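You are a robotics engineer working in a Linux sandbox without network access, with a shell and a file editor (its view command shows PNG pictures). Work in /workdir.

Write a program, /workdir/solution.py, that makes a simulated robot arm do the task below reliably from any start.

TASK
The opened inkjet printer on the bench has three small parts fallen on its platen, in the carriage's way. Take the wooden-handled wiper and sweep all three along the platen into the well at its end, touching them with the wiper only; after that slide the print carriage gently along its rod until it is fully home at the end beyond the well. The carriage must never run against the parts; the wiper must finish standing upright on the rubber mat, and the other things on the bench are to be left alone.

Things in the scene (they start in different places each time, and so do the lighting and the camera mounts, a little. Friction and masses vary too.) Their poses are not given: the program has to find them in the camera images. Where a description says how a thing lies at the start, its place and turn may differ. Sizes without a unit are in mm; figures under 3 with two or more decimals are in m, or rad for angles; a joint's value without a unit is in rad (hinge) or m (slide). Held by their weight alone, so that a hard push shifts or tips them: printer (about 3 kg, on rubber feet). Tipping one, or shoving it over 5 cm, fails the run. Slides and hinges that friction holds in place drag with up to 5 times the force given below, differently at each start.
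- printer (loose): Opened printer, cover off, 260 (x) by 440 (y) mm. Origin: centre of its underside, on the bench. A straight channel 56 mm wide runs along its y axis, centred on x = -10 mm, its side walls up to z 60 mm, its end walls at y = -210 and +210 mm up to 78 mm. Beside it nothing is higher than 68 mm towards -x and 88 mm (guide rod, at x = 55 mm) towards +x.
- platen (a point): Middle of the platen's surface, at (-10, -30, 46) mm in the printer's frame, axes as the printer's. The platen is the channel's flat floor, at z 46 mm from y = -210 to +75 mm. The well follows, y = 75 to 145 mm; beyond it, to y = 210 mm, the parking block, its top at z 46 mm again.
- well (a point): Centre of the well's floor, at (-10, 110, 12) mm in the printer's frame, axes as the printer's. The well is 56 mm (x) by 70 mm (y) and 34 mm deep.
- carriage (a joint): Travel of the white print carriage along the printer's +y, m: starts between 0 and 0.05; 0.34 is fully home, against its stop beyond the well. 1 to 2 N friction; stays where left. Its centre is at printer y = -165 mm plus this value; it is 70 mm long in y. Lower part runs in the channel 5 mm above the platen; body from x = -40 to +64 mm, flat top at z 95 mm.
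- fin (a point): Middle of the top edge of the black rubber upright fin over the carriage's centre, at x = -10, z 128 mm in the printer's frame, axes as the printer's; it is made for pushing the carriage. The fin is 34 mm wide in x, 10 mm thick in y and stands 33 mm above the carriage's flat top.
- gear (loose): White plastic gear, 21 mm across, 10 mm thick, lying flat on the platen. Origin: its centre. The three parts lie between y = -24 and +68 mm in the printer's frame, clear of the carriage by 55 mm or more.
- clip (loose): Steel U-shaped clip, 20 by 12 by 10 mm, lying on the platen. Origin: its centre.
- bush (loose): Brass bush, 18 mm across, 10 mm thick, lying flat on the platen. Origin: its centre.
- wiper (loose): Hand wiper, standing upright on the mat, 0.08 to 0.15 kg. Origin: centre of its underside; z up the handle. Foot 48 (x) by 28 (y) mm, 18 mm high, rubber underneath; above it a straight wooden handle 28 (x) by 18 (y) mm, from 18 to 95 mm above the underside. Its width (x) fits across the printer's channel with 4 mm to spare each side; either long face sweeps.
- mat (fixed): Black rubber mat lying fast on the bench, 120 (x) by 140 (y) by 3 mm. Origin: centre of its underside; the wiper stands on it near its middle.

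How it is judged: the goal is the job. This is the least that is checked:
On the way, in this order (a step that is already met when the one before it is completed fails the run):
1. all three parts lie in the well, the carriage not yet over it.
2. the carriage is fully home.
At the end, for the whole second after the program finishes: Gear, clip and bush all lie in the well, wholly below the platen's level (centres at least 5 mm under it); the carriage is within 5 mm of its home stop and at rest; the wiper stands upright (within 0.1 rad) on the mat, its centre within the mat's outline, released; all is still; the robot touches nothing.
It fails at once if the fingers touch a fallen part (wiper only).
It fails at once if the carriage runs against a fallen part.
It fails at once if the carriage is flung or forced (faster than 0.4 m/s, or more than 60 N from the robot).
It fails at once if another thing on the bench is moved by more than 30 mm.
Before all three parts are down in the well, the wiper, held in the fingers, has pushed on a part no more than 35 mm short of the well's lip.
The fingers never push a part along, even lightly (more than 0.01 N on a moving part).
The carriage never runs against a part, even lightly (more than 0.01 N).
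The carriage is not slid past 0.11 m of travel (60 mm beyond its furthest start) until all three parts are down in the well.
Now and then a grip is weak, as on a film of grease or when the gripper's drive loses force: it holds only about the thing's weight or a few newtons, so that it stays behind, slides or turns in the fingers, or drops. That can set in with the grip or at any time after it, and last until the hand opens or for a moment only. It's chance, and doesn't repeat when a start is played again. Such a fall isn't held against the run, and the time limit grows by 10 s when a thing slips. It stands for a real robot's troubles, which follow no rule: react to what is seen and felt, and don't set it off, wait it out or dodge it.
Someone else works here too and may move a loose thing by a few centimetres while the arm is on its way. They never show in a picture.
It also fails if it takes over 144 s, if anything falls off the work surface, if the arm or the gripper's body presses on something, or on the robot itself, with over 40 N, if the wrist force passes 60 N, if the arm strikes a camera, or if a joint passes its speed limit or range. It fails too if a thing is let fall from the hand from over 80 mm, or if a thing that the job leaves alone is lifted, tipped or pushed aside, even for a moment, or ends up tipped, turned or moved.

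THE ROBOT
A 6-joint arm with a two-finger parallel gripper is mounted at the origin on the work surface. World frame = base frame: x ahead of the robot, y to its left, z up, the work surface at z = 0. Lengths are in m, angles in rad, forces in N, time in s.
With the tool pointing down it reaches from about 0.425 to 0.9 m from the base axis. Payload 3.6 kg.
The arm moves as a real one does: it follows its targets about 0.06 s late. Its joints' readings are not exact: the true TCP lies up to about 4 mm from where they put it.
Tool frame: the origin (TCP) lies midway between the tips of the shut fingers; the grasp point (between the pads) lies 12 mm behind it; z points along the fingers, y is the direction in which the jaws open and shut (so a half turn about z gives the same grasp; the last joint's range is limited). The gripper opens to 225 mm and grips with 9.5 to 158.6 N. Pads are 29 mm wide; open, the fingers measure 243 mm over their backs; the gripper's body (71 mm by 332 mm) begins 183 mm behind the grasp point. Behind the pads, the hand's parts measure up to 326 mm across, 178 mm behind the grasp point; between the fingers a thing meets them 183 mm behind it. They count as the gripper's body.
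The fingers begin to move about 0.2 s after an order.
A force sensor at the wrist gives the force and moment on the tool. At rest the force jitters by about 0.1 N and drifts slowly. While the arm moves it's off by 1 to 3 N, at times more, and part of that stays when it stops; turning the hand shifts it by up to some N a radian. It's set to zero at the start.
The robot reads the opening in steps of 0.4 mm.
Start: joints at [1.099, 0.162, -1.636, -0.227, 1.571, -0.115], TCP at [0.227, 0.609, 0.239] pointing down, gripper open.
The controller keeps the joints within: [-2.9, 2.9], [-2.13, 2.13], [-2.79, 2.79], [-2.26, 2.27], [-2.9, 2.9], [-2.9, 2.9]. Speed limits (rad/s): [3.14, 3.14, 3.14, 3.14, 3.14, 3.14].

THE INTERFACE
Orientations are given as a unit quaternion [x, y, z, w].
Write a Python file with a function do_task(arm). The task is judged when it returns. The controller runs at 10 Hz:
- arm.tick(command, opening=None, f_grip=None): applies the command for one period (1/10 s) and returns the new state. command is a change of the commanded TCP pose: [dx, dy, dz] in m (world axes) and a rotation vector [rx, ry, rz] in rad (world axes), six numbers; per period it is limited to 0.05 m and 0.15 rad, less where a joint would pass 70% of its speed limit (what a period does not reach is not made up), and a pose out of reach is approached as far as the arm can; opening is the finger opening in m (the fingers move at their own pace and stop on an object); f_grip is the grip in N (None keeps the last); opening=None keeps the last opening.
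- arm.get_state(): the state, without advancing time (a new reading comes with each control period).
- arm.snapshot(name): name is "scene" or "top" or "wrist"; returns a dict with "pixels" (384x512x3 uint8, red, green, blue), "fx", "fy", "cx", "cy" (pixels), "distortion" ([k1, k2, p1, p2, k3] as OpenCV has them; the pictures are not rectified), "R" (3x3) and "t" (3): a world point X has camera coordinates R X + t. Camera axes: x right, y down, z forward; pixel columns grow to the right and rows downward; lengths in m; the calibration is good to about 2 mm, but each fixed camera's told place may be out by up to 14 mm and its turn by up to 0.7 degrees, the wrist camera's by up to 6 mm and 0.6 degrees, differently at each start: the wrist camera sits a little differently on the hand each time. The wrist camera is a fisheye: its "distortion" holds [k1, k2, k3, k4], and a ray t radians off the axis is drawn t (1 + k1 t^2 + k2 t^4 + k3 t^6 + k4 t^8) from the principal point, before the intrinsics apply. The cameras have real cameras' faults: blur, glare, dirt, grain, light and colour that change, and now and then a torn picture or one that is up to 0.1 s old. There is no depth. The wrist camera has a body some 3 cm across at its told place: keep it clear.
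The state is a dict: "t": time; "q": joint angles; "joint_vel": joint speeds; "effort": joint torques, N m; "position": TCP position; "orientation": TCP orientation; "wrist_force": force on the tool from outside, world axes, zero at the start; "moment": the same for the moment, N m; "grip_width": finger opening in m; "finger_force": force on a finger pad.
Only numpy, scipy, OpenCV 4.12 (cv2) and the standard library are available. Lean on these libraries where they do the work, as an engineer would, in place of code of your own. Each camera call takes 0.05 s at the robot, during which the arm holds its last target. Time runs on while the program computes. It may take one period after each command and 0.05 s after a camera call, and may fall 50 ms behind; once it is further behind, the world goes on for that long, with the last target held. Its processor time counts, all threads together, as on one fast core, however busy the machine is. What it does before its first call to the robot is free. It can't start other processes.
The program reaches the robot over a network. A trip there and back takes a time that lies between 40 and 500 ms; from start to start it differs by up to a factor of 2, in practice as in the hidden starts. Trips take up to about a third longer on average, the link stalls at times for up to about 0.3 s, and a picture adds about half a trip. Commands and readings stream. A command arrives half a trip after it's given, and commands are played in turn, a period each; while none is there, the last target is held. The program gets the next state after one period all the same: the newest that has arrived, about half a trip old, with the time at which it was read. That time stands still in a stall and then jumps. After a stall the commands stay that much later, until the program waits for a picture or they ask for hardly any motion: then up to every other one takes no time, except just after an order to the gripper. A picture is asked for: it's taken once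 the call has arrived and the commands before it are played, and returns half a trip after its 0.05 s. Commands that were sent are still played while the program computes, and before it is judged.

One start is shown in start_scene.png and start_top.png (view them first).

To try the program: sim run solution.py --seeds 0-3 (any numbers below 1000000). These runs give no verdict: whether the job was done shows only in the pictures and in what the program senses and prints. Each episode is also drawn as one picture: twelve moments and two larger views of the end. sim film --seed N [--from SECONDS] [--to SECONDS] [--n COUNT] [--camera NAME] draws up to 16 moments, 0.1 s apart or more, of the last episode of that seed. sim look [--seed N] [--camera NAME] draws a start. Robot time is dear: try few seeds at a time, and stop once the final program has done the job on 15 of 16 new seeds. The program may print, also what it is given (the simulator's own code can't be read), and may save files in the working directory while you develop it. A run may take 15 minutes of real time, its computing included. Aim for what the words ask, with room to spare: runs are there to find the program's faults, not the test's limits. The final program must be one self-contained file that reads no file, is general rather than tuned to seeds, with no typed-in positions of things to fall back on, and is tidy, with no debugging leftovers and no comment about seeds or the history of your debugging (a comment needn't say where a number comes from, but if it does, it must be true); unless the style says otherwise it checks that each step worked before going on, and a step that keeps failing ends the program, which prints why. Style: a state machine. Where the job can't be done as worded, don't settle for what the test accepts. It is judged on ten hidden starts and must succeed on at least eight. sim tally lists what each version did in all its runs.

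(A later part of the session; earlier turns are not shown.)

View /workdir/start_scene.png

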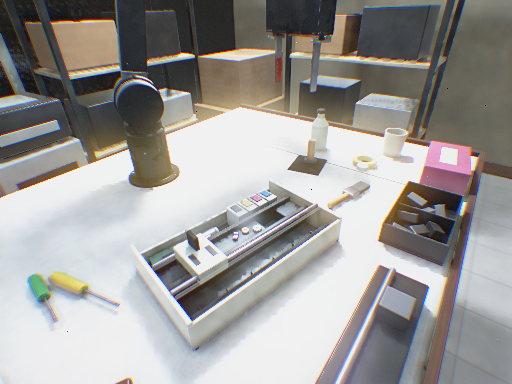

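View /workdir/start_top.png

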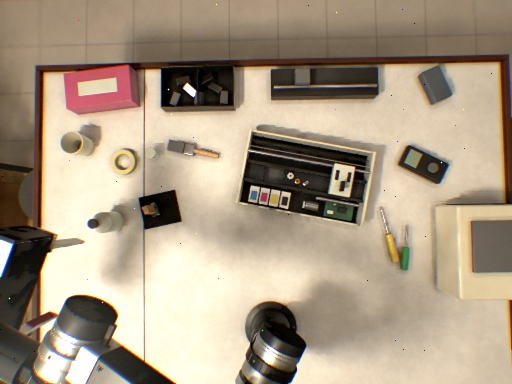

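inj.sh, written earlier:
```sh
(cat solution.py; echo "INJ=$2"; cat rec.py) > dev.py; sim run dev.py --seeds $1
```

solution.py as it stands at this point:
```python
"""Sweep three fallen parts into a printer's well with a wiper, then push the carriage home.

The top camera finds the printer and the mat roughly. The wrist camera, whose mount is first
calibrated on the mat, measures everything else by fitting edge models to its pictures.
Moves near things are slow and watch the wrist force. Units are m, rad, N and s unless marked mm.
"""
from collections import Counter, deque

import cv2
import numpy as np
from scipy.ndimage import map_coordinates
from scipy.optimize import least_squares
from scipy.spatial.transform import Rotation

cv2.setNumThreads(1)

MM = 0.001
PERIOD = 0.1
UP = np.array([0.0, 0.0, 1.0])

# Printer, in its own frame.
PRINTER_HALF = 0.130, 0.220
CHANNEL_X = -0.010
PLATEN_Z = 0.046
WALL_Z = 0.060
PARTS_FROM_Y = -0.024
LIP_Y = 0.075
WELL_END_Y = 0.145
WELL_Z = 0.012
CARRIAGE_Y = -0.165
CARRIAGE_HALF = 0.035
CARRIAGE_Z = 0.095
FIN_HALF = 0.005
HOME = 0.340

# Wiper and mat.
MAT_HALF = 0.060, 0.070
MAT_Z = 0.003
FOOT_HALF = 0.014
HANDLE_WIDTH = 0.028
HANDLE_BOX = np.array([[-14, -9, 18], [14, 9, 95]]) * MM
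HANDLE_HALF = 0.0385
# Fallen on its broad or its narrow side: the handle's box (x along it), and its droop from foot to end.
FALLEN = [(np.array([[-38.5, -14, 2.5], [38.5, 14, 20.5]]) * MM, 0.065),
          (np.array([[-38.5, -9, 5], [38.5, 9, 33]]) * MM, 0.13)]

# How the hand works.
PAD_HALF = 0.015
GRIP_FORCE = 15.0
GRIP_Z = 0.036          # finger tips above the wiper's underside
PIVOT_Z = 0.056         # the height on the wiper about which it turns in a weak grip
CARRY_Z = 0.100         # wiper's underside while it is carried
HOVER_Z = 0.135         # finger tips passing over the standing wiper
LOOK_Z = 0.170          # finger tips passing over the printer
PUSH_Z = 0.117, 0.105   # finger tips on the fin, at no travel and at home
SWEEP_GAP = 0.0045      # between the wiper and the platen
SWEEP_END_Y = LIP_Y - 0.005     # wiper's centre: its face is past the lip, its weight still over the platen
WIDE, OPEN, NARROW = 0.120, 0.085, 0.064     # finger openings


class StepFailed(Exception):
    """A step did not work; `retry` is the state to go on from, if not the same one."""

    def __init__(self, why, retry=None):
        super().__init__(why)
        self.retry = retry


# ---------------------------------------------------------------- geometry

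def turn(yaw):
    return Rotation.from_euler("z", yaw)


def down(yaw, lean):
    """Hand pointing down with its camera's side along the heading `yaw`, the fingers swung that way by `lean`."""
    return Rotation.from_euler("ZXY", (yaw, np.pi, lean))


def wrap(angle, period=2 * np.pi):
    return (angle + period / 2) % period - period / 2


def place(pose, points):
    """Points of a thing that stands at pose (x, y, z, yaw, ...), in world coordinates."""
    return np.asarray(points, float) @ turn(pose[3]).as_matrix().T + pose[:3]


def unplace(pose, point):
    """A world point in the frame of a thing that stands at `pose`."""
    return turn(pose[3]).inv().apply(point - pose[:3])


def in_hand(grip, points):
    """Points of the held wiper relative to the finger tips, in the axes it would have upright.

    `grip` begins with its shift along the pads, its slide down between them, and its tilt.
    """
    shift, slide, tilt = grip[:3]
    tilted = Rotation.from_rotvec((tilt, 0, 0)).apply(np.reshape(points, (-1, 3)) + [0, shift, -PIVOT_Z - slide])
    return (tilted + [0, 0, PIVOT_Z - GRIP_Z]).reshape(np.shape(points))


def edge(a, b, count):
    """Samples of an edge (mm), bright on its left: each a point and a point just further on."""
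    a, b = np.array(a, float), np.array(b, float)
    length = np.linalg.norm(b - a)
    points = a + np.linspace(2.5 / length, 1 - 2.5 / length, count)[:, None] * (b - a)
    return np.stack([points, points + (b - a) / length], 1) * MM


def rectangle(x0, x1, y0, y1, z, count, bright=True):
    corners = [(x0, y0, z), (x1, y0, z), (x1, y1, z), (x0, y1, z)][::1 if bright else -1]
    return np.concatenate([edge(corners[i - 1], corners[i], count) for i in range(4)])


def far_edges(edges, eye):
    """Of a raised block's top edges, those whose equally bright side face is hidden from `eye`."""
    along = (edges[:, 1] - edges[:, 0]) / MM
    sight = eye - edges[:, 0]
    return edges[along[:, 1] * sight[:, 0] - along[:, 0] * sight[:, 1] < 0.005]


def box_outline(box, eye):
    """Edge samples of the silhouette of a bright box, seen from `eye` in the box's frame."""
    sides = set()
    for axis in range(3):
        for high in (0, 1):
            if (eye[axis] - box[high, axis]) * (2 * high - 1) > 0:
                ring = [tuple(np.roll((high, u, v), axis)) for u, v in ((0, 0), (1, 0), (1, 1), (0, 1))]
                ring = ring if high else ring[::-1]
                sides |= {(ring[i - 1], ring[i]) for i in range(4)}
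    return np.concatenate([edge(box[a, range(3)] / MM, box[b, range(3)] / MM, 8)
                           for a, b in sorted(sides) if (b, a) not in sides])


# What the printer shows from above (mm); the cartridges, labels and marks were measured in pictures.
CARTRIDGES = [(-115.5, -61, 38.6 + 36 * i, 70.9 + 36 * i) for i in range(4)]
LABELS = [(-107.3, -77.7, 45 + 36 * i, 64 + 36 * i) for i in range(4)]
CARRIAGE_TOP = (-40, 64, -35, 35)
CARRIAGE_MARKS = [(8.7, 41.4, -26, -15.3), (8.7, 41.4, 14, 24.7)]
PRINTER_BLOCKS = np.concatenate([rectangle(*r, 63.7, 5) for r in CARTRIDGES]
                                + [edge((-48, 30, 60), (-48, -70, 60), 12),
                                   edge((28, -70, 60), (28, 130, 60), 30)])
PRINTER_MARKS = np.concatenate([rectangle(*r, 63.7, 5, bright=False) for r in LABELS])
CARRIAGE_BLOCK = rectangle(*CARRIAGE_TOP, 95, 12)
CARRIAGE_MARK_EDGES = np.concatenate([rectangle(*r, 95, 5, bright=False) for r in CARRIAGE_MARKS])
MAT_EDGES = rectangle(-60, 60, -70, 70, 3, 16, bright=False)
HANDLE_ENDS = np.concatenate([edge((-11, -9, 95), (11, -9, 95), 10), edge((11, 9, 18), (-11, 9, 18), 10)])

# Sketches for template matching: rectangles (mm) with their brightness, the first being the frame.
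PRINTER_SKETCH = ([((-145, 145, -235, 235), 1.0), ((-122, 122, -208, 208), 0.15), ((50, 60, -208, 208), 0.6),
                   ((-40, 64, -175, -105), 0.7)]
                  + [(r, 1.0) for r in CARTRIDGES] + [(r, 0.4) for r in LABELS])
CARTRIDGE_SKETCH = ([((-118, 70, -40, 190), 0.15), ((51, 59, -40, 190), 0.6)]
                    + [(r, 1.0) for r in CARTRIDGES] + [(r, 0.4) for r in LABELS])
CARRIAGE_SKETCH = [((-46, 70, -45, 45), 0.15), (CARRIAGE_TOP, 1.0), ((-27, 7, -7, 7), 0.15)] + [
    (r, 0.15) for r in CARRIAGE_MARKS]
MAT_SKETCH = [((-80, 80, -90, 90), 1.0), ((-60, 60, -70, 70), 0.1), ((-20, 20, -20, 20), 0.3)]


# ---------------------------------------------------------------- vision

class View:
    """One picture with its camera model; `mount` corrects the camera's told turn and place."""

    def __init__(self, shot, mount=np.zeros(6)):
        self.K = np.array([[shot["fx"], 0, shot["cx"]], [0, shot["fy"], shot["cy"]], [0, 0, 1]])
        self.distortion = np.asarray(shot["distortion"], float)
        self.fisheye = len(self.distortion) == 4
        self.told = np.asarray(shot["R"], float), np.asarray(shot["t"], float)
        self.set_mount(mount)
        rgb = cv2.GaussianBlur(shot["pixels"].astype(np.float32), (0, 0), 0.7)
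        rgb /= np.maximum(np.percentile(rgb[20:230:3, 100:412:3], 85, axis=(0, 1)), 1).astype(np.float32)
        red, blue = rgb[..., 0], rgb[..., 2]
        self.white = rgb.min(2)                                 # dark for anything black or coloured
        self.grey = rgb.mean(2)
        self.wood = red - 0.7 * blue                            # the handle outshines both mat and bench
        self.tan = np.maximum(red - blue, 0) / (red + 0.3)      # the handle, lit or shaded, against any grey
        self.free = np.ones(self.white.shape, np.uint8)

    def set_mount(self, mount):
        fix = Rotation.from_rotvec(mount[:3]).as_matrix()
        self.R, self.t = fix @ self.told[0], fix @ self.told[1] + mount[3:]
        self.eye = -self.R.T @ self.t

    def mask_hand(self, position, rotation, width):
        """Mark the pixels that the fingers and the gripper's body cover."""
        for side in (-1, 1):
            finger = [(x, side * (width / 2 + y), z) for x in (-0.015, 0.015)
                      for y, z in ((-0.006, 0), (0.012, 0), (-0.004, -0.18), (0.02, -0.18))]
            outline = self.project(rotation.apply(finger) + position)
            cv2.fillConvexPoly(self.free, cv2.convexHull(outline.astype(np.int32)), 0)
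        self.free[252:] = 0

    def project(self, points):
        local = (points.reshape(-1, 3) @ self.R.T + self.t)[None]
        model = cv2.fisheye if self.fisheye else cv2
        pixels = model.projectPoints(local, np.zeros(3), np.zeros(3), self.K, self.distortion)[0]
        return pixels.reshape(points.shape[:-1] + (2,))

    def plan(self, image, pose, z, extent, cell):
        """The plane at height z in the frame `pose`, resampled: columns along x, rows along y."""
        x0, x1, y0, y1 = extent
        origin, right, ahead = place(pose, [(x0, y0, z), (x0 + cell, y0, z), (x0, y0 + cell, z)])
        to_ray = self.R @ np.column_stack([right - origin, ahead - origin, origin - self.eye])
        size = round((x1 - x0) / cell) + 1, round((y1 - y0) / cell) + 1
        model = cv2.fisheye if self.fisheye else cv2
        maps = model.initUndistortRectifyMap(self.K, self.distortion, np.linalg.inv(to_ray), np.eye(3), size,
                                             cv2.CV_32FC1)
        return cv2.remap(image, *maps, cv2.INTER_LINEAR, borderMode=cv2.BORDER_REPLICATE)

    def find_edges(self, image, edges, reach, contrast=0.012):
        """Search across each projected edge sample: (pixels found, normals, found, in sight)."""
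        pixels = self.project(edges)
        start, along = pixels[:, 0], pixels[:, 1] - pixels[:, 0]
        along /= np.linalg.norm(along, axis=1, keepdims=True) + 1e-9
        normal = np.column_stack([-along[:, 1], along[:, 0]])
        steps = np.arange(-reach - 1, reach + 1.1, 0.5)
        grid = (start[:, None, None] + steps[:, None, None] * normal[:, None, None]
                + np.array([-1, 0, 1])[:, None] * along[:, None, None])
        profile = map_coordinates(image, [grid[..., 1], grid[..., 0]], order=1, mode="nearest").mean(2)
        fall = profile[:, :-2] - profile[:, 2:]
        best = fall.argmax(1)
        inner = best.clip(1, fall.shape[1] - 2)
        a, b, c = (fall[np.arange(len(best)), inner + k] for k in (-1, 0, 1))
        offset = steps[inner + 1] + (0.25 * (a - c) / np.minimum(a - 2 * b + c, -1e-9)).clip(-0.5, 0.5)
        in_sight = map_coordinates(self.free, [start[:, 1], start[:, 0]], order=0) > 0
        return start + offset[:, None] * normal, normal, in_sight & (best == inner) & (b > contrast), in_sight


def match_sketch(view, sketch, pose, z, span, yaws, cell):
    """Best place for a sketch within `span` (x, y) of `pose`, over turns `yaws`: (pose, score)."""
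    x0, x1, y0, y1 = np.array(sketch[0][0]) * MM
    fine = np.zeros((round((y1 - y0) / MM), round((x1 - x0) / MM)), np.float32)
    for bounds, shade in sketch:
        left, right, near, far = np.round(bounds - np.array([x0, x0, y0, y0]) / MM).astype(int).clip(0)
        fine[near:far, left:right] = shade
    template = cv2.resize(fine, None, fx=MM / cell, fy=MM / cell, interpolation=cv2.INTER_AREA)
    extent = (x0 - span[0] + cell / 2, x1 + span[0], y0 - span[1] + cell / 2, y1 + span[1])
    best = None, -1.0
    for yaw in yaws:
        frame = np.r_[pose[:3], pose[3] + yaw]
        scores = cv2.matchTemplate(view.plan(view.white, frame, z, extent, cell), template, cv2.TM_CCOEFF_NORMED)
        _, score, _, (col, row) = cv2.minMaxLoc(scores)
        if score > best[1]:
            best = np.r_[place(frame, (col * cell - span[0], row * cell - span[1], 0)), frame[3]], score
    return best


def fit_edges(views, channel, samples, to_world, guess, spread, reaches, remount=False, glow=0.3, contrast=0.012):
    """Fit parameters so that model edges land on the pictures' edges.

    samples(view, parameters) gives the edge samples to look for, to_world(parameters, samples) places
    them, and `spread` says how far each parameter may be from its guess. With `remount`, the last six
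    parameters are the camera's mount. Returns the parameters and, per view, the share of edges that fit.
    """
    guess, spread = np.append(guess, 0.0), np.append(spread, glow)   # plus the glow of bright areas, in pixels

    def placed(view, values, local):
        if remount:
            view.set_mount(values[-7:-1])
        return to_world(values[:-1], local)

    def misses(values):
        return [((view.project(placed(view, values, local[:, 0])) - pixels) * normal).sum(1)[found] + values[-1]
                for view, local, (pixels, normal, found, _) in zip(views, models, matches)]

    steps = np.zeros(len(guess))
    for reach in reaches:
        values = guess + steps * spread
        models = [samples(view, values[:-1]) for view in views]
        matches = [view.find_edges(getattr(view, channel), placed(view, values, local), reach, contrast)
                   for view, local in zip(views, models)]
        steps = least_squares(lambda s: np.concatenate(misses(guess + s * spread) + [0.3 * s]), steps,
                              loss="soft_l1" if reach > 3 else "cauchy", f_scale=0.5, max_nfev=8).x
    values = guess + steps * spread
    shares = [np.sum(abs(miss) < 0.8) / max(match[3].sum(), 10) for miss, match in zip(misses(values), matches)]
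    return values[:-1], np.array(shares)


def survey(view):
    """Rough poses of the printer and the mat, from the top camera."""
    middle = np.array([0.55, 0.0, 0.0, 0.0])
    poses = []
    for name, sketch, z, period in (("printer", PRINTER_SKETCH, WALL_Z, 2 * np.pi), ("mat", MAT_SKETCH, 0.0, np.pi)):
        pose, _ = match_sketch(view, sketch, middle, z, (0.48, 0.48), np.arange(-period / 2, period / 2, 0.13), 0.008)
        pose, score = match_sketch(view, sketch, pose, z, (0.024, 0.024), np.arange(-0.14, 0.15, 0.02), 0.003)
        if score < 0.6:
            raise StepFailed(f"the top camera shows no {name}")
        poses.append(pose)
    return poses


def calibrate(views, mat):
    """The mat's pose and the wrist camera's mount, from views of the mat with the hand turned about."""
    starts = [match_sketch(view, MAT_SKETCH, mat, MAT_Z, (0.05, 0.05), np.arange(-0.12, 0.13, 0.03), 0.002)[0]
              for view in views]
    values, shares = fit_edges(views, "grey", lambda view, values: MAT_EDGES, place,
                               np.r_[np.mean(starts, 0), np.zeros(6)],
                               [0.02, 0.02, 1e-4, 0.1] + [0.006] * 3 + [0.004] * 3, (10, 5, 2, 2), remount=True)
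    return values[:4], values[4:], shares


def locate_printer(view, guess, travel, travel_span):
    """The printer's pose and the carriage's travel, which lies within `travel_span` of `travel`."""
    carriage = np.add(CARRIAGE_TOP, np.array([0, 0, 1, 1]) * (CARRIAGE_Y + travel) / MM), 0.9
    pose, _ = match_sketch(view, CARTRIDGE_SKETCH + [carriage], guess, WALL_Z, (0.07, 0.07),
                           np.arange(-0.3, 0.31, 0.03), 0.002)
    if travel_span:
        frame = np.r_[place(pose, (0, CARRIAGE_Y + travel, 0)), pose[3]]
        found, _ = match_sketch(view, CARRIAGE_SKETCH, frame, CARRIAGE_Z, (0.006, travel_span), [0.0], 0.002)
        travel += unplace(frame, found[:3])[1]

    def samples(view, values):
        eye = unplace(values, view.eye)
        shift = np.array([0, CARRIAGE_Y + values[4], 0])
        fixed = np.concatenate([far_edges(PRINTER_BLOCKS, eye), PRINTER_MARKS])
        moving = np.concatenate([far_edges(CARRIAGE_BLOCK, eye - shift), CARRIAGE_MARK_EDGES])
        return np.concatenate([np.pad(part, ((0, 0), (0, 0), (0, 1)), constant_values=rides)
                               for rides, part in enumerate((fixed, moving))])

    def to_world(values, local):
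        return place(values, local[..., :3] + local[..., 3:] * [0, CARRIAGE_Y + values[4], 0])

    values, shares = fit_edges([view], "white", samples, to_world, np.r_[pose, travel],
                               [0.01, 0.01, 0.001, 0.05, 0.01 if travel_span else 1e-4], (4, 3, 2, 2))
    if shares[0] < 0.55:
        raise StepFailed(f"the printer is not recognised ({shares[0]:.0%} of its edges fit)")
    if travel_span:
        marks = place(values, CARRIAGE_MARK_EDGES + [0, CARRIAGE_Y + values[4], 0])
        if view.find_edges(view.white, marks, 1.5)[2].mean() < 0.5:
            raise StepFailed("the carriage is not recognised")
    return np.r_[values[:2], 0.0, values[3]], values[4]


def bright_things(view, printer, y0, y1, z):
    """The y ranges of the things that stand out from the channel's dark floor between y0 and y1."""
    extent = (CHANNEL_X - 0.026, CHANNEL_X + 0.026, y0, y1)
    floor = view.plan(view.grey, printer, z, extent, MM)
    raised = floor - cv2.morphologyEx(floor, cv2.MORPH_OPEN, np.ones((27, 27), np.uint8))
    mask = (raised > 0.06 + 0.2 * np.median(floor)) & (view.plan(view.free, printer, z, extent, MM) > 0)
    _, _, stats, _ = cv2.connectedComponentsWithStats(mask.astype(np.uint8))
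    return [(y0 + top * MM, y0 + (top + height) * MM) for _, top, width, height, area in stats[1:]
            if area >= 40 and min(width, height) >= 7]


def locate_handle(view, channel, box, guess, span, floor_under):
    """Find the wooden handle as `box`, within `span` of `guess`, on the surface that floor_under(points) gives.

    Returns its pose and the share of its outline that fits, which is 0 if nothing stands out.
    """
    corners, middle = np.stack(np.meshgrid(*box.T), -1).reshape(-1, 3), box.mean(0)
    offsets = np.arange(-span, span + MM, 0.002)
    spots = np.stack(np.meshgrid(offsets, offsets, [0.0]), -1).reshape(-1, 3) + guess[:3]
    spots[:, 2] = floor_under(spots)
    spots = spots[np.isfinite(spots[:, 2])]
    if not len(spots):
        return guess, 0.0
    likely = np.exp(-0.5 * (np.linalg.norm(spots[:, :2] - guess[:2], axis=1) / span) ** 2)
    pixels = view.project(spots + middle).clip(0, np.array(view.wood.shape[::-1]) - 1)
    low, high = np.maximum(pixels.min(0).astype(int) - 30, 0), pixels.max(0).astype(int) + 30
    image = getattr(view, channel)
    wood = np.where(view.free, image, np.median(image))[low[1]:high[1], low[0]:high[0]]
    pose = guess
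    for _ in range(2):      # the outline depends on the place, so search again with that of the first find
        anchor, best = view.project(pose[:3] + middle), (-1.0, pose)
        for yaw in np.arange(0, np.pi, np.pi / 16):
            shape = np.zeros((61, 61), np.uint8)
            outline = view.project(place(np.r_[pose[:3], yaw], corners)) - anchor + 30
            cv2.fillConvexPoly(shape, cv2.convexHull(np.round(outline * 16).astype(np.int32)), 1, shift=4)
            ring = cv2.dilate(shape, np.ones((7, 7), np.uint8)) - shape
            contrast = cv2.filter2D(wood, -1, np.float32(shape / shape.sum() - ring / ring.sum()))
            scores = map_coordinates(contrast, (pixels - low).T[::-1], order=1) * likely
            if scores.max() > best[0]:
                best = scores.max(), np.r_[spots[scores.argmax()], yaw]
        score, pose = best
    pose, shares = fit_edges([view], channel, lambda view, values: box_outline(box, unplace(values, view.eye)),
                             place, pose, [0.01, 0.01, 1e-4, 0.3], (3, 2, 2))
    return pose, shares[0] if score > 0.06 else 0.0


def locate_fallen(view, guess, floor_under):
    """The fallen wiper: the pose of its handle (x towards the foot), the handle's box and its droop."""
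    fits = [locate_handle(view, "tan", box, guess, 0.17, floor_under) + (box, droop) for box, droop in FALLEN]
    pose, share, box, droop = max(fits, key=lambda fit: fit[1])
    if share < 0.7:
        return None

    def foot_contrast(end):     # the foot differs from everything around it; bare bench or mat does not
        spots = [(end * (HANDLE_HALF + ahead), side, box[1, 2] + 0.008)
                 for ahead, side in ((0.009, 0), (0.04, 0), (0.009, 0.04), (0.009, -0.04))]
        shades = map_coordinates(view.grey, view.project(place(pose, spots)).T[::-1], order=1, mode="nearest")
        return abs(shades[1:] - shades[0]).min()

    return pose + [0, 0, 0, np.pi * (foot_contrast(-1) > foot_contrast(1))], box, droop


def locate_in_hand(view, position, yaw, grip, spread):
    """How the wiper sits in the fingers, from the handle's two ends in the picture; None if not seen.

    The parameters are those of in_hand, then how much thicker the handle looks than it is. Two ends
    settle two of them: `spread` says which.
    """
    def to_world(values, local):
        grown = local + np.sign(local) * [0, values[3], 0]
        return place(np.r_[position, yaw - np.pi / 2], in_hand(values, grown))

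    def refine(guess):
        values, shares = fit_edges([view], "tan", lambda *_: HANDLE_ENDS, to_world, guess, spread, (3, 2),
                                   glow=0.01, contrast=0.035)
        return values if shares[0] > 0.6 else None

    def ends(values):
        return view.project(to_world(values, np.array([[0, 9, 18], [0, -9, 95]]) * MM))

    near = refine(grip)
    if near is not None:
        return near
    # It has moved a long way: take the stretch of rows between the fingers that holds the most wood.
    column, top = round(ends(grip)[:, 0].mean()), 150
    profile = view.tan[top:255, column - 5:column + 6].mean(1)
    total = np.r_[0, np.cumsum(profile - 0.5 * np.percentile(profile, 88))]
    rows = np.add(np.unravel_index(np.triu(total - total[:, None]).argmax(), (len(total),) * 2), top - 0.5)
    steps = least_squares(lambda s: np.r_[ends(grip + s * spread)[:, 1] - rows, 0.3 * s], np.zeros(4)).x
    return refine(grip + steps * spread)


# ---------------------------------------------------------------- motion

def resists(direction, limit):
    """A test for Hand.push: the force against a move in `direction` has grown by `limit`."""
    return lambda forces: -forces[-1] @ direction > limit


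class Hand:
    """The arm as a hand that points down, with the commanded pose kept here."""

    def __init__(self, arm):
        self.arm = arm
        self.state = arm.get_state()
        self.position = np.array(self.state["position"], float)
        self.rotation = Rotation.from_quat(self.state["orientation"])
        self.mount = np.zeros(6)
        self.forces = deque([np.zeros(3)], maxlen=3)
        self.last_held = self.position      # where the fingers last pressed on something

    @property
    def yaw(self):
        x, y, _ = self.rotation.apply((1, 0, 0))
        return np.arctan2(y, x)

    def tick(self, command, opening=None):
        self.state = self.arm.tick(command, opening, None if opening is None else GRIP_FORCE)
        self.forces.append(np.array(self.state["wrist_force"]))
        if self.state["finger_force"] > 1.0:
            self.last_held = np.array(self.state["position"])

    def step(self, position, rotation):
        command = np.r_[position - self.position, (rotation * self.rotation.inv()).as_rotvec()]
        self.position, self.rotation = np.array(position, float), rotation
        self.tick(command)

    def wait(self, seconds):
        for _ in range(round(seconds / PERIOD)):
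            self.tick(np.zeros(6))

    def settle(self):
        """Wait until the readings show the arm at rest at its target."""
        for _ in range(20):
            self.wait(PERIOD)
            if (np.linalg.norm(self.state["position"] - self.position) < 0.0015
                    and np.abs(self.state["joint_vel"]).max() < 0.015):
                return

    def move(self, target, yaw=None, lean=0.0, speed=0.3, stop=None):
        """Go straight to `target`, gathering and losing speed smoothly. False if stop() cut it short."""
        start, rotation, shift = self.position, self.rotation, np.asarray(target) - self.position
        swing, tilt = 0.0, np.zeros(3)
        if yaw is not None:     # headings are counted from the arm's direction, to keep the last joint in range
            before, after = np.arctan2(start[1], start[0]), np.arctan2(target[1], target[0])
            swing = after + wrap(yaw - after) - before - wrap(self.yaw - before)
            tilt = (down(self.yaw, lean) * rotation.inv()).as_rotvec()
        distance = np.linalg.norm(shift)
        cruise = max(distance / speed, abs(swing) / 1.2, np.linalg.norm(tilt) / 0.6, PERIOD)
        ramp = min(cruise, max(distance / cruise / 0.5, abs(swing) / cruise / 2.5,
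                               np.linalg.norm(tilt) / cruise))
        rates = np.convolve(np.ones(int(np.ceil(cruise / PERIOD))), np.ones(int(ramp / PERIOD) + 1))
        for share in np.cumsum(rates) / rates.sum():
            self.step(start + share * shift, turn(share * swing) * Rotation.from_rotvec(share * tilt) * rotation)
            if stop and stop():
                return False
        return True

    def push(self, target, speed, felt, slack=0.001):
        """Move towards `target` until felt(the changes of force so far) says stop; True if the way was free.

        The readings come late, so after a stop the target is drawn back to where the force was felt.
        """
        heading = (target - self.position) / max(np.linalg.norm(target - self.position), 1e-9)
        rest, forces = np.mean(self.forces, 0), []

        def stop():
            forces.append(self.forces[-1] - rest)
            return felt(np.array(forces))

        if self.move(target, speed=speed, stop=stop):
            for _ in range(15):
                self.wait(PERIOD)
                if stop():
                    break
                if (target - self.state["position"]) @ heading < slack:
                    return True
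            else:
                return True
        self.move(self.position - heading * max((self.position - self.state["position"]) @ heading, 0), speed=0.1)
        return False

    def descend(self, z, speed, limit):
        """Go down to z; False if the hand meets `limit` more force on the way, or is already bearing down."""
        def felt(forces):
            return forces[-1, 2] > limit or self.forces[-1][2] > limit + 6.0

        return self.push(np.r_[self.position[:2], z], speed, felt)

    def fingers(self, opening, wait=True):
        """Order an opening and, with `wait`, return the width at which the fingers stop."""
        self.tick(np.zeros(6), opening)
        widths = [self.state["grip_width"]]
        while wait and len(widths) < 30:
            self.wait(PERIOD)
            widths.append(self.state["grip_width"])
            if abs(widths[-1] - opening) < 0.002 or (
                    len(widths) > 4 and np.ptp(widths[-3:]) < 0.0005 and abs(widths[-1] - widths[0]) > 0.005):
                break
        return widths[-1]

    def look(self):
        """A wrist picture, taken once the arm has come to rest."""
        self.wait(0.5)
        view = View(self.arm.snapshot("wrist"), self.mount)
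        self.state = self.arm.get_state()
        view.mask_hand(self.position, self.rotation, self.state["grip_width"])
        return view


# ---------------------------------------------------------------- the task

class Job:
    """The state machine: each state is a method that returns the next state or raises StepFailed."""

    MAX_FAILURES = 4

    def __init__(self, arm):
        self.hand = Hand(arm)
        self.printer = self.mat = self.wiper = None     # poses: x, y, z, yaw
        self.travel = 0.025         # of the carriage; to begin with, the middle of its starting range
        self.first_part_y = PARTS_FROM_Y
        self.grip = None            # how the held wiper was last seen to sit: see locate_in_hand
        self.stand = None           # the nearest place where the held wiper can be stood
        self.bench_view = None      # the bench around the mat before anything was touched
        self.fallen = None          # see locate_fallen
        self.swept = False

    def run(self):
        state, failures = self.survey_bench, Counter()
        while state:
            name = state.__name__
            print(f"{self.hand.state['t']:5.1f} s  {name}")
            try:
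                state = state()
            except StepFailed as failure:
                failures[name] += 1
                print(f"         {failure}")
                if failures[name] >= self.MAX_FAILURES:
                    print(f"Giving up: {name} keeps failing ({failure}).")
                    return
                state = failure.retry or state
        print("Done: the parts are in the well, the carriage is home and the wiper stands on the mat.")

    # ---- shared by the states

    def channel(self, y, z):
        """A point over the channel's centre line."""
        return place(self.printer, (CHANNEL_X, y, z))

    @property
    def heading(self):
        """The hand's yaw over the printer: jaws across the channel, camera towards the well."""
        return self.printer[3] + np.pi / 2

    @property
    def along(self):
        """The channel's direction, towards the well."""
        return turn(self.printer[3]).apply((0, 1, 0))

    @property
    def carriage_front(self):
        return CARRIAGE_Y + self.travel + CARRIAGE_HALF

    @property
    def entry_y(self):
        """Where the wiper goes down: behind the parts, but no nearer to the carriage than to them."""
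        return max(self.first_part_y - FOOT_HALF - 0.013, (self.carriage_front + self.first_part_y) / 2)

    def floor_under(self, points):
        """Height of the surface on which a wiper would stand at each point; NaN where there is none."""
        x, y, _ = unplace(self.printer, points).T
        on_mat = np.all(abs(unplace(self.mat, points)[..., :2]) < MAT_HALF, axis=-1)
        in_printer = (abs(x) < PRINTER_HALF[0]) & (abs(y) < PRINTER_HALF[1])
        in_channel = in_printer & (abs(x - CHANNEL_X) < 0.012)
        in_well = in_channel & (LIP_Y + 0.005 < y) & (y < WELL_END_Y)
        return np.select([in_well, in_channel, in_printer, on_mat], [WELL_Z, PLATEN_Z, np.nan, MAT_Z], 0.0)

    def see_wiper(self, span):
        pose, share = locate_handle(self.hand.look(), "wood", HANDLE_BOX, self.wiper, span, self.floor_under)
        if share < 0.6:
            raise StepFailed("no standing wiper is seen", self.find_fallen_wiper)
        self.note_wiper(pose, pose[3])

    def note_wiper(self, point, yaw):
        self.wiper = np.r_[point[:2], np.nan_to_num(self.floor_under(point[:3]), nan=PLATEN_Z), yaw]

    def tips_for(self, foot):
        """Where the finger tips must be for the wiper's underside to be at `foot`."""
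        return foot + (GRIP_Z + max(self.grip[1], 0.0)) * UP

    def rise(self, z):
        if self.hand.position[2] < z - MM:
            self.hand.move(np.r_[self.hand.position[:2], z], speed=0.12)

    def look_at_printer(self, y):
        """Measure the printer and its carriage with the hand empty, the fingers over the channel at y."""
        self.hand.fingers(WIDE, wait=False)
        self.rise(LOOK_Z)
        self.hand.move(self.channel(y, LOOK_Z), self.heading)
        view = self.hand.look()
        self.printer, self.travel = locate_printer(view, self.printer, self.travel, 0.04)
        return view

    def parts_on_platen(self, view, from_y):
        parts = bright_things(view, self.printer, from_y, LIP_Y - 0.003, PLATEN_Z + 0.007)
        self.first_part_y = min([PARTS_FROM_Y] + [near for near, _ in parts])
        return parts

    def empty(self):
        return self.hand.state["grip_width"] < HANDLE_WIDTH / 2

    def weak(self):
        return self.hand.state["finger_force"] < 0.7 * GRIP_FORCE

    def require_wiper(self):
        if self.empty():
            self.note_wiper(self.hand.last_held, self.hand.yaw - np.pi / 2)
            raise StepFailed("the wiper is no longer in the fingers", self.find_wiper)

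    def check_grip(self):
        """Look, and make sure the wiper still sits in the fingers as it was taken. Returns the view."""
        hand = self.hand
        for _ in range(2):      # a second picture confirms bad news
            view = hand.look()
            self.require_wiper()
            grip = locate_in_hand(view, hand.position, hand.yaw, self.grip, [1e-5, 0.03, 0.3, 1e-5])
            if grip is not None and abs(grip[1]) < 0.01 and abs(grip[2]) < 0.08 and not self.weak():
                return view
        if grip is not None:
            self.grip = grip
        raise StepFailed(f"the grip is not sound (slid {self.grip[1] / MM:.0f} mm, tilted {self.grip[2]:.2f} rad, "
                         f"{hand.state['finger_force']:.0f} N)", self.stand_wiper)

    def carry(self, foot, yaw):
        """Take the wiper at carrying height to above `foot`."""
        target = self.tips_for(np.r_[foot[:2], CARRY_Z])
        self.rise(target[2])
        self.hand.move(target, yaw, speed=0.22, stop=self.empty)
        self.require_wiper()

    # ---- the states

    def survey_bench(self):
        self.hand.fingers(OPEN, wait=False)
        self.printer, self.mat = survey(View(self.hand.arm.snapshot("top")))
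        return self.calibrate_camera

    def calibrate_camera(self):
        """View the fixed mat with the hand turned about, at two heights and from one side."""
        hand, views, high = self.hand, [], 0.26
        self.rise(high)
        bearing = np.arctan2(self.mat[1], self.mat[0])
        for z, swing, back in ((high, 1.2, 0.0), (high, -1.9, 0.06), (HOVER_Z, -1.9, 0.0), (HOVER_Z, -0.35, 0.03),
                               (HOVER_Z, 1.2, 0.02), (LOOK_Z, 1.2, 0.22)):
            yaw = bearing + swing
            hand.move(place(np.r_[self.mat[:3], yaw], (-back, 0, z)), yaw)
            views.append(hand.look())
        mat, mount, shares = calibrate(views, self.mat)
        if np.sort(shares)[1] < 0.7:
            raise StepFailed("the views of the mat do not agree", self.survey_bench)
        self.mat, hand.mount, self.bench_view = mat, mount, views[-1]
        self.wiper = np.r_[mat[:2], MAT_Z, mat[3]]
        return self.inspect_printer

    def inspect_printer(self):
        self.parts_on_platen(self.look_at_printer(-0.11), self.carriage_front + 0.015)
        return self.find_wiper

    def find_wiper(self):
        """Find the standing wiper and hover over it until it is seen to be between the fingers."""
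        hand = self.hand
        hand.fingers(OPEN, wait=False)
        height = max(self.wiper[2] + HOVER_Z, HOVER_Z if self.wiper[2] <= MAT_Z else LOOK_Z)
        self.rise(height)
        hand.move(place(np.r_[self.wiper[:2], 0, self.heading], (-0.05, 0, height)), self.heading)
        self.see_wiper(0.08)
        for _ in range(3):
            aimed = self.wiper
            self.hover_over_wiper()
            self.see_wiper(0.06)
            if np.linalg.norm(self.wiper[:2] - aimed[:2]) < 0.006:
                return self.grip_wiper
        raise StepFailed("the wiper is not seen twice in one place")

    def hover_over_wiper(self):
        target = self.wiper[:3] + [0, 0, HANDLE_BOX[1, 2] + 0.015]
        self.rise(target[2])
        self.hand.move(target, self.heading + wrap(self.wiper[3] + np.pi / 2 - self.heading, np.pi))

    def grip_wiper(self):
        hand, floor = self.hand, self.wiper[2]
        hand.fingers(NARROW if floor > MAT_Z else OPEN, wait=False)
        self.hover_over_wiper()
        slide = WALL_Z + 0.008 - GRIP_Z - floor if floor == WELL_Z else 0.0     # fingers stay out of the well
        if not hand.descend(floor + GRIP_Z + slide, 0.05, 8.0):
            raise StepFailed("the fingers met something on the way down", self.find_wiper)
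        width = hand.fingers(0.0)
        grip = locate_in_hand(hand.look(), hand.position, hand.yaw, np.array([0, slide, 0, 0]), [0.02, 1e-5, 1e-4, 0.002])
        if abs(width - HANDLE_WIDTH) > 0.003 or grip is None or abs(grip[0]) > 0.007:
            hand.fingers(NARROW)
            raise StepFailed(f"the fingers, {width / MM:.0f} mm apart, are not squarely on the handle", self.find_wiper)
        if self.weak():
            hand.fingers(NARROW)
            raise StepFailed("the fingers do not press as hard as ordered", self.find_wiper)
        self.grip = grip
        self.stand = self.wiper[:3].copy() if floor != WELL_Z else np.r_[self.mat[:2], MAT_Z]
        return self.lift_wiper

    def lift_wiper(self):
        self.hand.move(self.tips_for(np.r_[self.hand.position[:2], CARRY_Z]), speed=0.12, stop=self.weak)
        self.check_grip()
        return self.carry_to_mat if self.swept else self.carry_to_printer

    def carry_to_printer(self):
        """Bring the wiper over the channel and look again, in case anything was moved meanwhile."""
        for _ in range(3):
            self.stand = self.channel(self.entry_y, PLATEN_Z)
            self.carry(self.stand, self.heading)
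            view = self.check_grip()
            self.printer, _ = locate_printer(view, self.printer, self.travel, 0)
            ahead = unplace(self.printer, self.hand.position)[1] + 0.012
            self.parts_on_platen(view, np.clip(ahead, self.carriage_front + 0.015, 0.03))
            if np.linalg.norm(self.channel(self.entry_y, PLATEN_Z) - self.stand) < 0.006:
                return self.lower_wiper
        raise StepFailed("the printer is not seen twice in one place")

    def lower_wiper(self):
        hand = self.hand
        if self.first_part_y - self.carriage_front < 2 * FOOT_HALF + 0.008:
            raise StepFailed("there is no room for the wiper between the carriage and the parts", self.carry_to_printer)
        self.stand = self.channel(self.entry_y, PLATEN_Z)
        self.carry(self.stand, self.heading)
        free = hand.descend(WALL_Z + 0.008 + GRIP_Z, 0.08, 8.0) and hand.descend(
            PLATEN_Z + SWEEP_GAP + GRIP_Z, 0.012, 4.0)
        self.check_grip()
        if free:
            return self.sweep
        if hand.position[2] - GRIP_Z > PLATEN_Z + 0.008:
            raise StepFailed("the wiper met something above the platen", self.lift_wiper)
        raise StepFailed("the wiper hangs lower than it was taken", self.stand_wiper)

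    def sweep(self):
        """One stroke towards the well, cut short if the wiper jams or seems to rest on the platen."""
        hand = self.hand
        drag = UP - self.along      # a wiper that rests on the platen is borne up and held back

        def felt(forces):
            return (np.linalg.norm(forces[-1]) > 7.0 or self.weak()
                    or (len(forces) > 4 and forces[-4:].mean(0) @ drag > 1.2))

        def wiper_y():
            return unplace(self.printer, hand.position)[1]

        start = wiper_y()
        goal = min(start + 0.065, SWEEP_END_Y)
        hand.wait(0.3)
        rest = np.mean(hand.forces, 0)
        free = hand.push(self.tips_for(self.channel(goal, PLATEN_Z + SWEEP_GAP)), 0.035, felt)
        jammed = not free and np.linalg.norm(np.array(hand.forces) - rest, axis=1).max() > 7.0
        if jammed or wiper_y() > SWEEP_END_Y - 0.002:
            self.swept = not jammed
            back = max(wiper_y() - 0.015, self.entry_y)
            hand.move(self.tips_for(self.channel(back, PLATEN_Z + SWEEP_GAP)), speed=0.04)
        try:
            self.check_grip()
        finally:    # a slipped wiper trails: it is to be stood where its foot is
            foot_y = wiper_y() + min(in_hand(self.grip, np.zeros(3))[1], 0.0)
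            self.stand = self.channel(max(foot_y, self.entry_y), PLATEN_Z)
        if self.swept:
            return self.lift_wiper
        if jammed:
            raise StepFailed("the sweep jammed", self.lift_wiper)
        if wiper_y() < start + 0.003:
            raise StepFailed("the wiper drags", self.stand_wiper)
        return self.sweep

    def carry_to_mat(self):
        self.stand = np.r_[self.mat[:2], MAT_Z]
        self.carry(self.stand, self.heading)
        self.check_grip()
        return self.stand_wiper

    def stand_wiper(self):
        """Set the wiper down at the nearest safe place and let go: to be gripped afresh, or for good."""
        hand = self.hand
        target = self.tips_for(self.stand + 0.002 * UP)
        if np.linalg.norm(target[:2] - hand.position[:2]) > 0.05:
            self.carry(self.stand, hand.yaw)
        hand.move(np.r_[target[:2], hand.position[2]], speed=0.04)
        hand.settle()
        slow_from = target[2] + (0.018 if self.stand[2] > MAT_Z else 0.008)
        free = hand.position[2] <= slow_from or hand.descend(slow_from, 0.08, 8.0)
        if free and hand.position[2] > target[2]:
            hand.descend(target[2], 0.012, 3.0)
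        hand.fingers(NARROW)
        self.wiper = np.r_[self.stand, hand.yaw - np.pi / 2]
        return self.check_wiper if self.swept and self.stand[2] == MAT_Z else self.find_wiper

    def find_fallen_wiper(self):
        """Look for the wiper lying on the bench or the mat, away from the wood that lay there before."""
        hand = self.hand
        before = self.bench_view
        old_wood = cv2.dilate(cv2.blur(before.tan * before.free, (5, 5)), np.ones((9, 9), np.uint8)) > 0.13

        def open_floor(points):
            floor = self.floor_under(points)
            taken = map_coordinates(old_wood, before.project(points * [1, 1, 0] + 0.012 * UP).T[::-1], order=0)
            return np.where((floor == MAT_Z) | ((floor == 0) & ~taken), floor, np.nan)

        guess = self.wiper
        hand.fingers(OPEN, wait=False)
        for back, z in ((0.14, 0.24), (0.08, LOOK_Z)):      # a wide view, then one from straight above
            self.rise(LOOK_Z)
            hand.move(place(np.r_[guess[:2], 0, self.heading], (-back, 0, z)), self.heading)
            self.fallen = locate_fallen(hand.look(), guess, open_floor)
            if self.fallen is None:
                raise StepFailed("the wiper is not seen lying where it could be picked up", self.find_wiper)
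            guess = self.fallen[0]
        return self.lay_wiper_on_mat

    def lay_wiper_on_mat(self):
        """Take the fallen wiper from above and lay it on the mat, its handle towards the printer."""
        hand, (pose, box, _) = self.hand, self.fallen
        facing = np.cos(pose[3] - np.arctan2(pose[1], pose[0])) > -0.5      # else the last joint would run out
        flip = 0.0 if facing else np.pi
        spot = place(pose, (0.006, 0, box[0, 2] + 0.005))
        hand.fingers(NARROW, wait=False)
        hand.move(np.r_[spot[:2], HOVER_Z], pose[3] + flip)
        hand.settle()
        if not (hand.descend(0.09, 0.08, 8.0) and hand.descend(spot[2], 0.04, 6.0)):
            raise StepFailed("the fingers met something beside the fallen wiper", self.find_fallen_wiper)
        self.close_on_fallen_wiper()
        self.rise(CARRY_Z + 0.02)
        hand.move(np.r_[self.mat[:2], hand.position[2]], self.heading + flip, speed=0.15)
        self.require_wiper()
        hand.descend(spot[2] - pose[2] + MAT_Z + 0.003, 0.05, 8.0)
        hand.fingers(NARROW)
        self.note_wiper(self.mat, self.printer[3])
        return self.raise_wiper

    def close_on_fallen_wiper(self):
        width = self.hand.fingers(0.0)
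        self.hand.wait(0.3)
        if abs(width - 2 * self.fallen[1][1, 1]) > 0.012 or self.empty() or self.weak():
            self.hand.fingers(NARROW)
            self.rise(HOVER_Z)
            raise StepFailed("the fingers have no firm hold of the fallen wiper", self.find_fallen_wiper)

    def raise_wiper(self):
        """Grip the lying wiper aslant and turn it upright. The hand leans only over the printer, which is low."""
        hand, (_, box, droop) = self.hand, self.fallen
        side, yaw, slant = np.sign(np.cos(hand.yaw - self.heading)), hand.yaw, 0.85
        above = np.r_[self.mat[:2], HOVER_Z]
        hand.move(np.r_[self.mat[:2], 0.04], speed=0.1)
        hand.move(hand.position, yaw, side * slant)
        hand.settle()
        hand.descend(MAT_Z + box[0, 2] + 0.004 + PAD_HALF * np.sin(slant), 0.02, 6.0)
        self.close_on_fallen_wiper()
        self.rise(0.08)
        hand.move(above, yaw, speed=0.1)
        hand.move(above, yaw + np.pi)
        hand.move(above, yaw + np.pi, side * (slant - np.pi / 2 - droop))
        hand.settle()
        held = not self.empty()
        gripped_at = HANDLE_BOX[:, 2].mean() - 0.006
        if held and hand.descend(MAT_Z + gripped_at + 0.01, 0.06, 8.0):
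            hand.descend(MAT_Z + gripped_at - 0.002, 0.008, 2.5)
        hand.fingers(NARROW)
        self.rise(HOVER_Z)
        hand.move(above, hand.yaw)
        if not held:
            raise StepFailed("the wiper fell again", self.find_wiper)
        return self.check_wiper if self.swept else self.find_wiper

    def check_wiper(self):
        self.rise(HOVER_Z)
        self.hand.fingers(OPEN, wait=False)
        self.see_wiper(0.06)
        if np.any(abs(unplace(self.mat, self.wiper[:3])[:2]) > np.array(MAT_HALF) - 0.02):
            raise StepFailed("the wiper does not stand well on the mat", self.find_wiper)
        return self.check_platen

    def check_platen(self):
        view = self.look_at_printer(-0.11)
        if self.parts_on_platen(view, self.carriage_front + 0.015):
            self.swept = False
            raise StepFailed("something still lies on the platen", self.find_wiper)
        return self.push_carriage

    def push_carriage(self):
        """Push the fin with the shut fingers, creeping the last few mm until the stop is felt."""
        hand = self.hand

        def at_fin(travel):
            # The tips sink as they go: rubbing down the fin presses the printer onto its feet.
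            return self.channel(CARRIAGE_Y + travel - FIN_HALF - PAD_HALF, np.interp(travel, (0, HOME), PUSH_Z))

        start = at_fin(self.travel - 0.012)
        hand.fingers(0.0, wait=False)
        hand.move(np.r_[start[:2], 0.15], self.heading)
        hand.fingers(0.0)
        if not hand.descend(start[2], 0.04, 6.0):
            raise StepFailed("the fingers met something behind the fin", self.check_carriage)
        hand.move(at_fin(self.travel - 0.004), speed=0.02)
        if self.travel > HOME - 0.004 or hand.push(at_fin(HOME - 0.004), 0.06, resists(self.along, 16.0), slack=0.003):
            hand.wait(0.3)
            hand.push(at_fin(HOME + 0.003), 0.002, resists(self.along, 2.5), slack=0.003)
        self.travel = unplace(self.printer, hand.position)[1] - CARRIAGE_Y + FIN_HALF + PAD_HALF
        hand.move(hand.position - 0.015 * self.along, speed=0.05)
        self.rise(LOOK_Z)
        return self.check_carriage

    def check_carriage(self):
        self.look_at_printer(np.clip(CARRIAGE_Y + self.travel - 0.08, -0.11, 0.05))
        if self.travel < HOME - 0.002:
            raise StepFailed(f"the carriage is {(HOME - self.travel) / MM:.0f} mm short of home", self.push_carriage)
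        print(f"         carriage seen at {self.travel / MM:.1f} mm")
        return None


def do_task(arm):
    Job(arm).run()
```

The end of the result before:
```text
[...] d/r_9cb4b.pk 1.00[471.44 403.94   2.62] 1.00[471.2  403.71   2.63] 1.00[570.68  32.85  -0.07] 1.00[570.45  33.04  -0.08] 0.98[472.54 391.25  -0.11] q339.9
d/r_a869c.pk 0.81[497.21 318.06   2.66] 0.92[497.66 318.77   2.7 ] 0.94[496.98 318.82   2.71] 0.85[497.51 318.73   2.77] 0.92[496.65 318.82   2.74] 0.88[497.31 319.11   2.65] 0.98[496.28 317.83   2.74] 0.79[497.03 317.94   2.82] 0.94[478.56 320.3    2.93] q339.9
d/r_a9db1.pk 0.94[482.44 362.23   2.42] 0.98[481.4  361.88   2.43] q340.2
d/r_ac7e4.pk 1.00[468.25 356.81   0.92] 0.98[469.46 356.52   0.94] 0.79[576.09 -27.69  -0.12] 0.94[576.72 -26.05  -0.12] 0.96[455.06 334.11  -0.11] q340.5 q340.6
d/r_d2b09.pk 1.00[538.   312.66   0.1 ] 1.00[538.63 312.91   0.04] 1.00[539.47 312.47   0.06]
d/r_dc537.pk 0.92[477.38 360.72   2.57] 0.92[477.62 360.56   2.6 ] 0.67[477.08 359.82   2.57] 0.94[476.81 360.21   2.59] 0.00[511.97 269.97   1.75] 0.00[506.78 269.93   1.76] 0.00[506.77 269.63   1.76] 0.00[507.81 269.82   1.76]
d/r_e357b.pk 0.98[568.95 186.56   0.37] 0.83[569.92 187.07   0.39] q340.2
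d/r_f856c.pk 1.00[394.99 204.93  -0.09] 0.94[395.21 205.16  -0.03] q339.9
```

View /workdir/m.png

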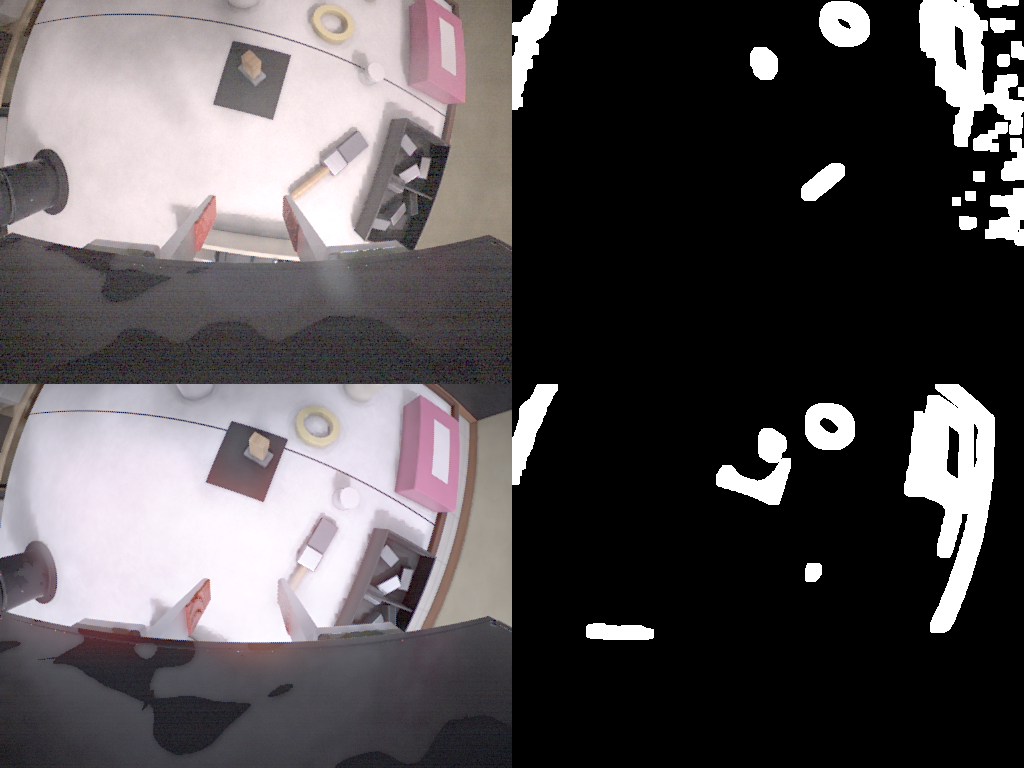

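```bash
cd /workdir; python3 - <<'E'
s=open('solution.py').read()
def R(a,b,n=1):
    global s
    assert s.count(a)>=1,a
    s=s.replace(a,b)
a=s.index("        before = self.bench_view\n");b=s.index("        def open_floor")
s=s[:a]+'''        before = self.bench_view
        old_wood = cv2.dilate(cv2.blur(before.tan * before.free, (5, 5)), np.ones((9, 9), np.uint8))
        over_mat = place(self.mat, [(x, y, z) for x in (-0.06, 0.06) for y in (-0.07, 0.07) for z in (0, 0.1)])
        cv2.fillConvexPoly(old_wood, cv2.convexHull(before.project(over_mat).astype(np.int32)), 0)

'''+s[b:]
R('''            taken = map_coordinates(old_wood, before.project(points * [1, 1, 0] + 0.012 * UP).T[::-1], order=0)
''','''            taken = map_coordinates(old_wood, before.project(points * [1, 1, 0] + 0.012 * UP).T[::-1], order=0) > 0.1
''')
R('''            yaw = bearing + swing
''','''            yaw = bearing + swing
            if z == LOOK_Z:
                hand.fingers(0.0, wait=False)   # this view also records the bench, so they should hide little
''')
R('''are not squarely on the handle", self.find_wiper)''','''are not squarely on the handle",
                             self.find_wiper if width > HANDLE_WIDTH / 2 else self.find_fallen_wiper)''')
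open('solution.py','w').write(s)
E
bash inj.sh 14 "('carry_to_printer',False,1,4)"; bash inj.sh 15 "('carry_to_printer',False,11,4)"
```

```text
seed 14: ran (61.43 s, 3.81 s of it while the program computed)
  peaks (forces smoothed over 0.04 s; joint_speed as a share of its limit): {'wrist_N': 9.43, 'joint_speed': 0.42}
  printed:
      0.0 s  survey_bench
      0.0 s  calibrate_camera
     19.4 s  inspect_printer
     23.3 s  find_wiper
     29.9 s  grip_wiper
     35.6 s  lift_wiper
     37.9 s  carry_to_printer
       INJECT 37.925 [0.4784 0.3562 0.136 ]
             the wiper is no longer in the fingers
     39.4 s  find_wiper
             no standing wiper is seen
     42.3 s  find_fallen_wiper
             the wiper is not seen lying where it could be picked up
     45.2 s  find_wiper
             no standing wiper is seen
     48.1 s  find_fallen_wiper
             the wiper is not seen lying where it could be picked up
     50.8 s  find_wiper
             no standing wiper is seen
     53.6 s  find_fallen_wiper
             the wiper is not seen lying where it could be picked up
     56.5 s  find_wiper
             no standing wiper is seen
    Giving up: find_wiper keeps failing (no standing wiper is seen).
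    d/r_dc537.pk
seed 14 drawn, picture: /workdir/pics/film_25_14.png
1 run
seed 15: ran (58.96 s, 3.9 s of it while the program computed)
  peaks (forces smoothed over 0.04 s; joint_speed as a share of its limit): {'wrist_N': 9.12, 'joint_speed': 0.39}
  printed:
      0.0 s  survey_bench
      0.0 s  calibrate_camera
     18.3 s  inspect_printer
     22.1 s  find_wiper
     28.2 s  grip_wiper
     33.3 s  lift_wiper
     35.5 s  carry_to_printer
       INJECT 36.475 [0.5078 0.2281 0.136 ]
             the wiper is no longer in the fingers
     38.0 s  find_wiper
             no standing wiper is seen
     40.6 s  find_fallen_wiper
             the wiper is not seen lying where it could be picked up
     43.3 s  find_wiper
             no standing wiper is seen
     46.0 s  find_fallen_wiper
             the wiper is not seen lying where it could be picked up
     48.7 s  find_wiper
             no standing wiper is seen
     51.5 s  find_fallen_wiper
             the wiper is not seen lying where it could be picked up
     54.1 s  find_wiper
             no standing wiper is seen
    Giving up: find_wiper keeps failing (no standing wiper is seen).
    d/r_89087.pk
seed 15 drawn, picture: /workdir/pics/film_26_15.png
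1 run
```

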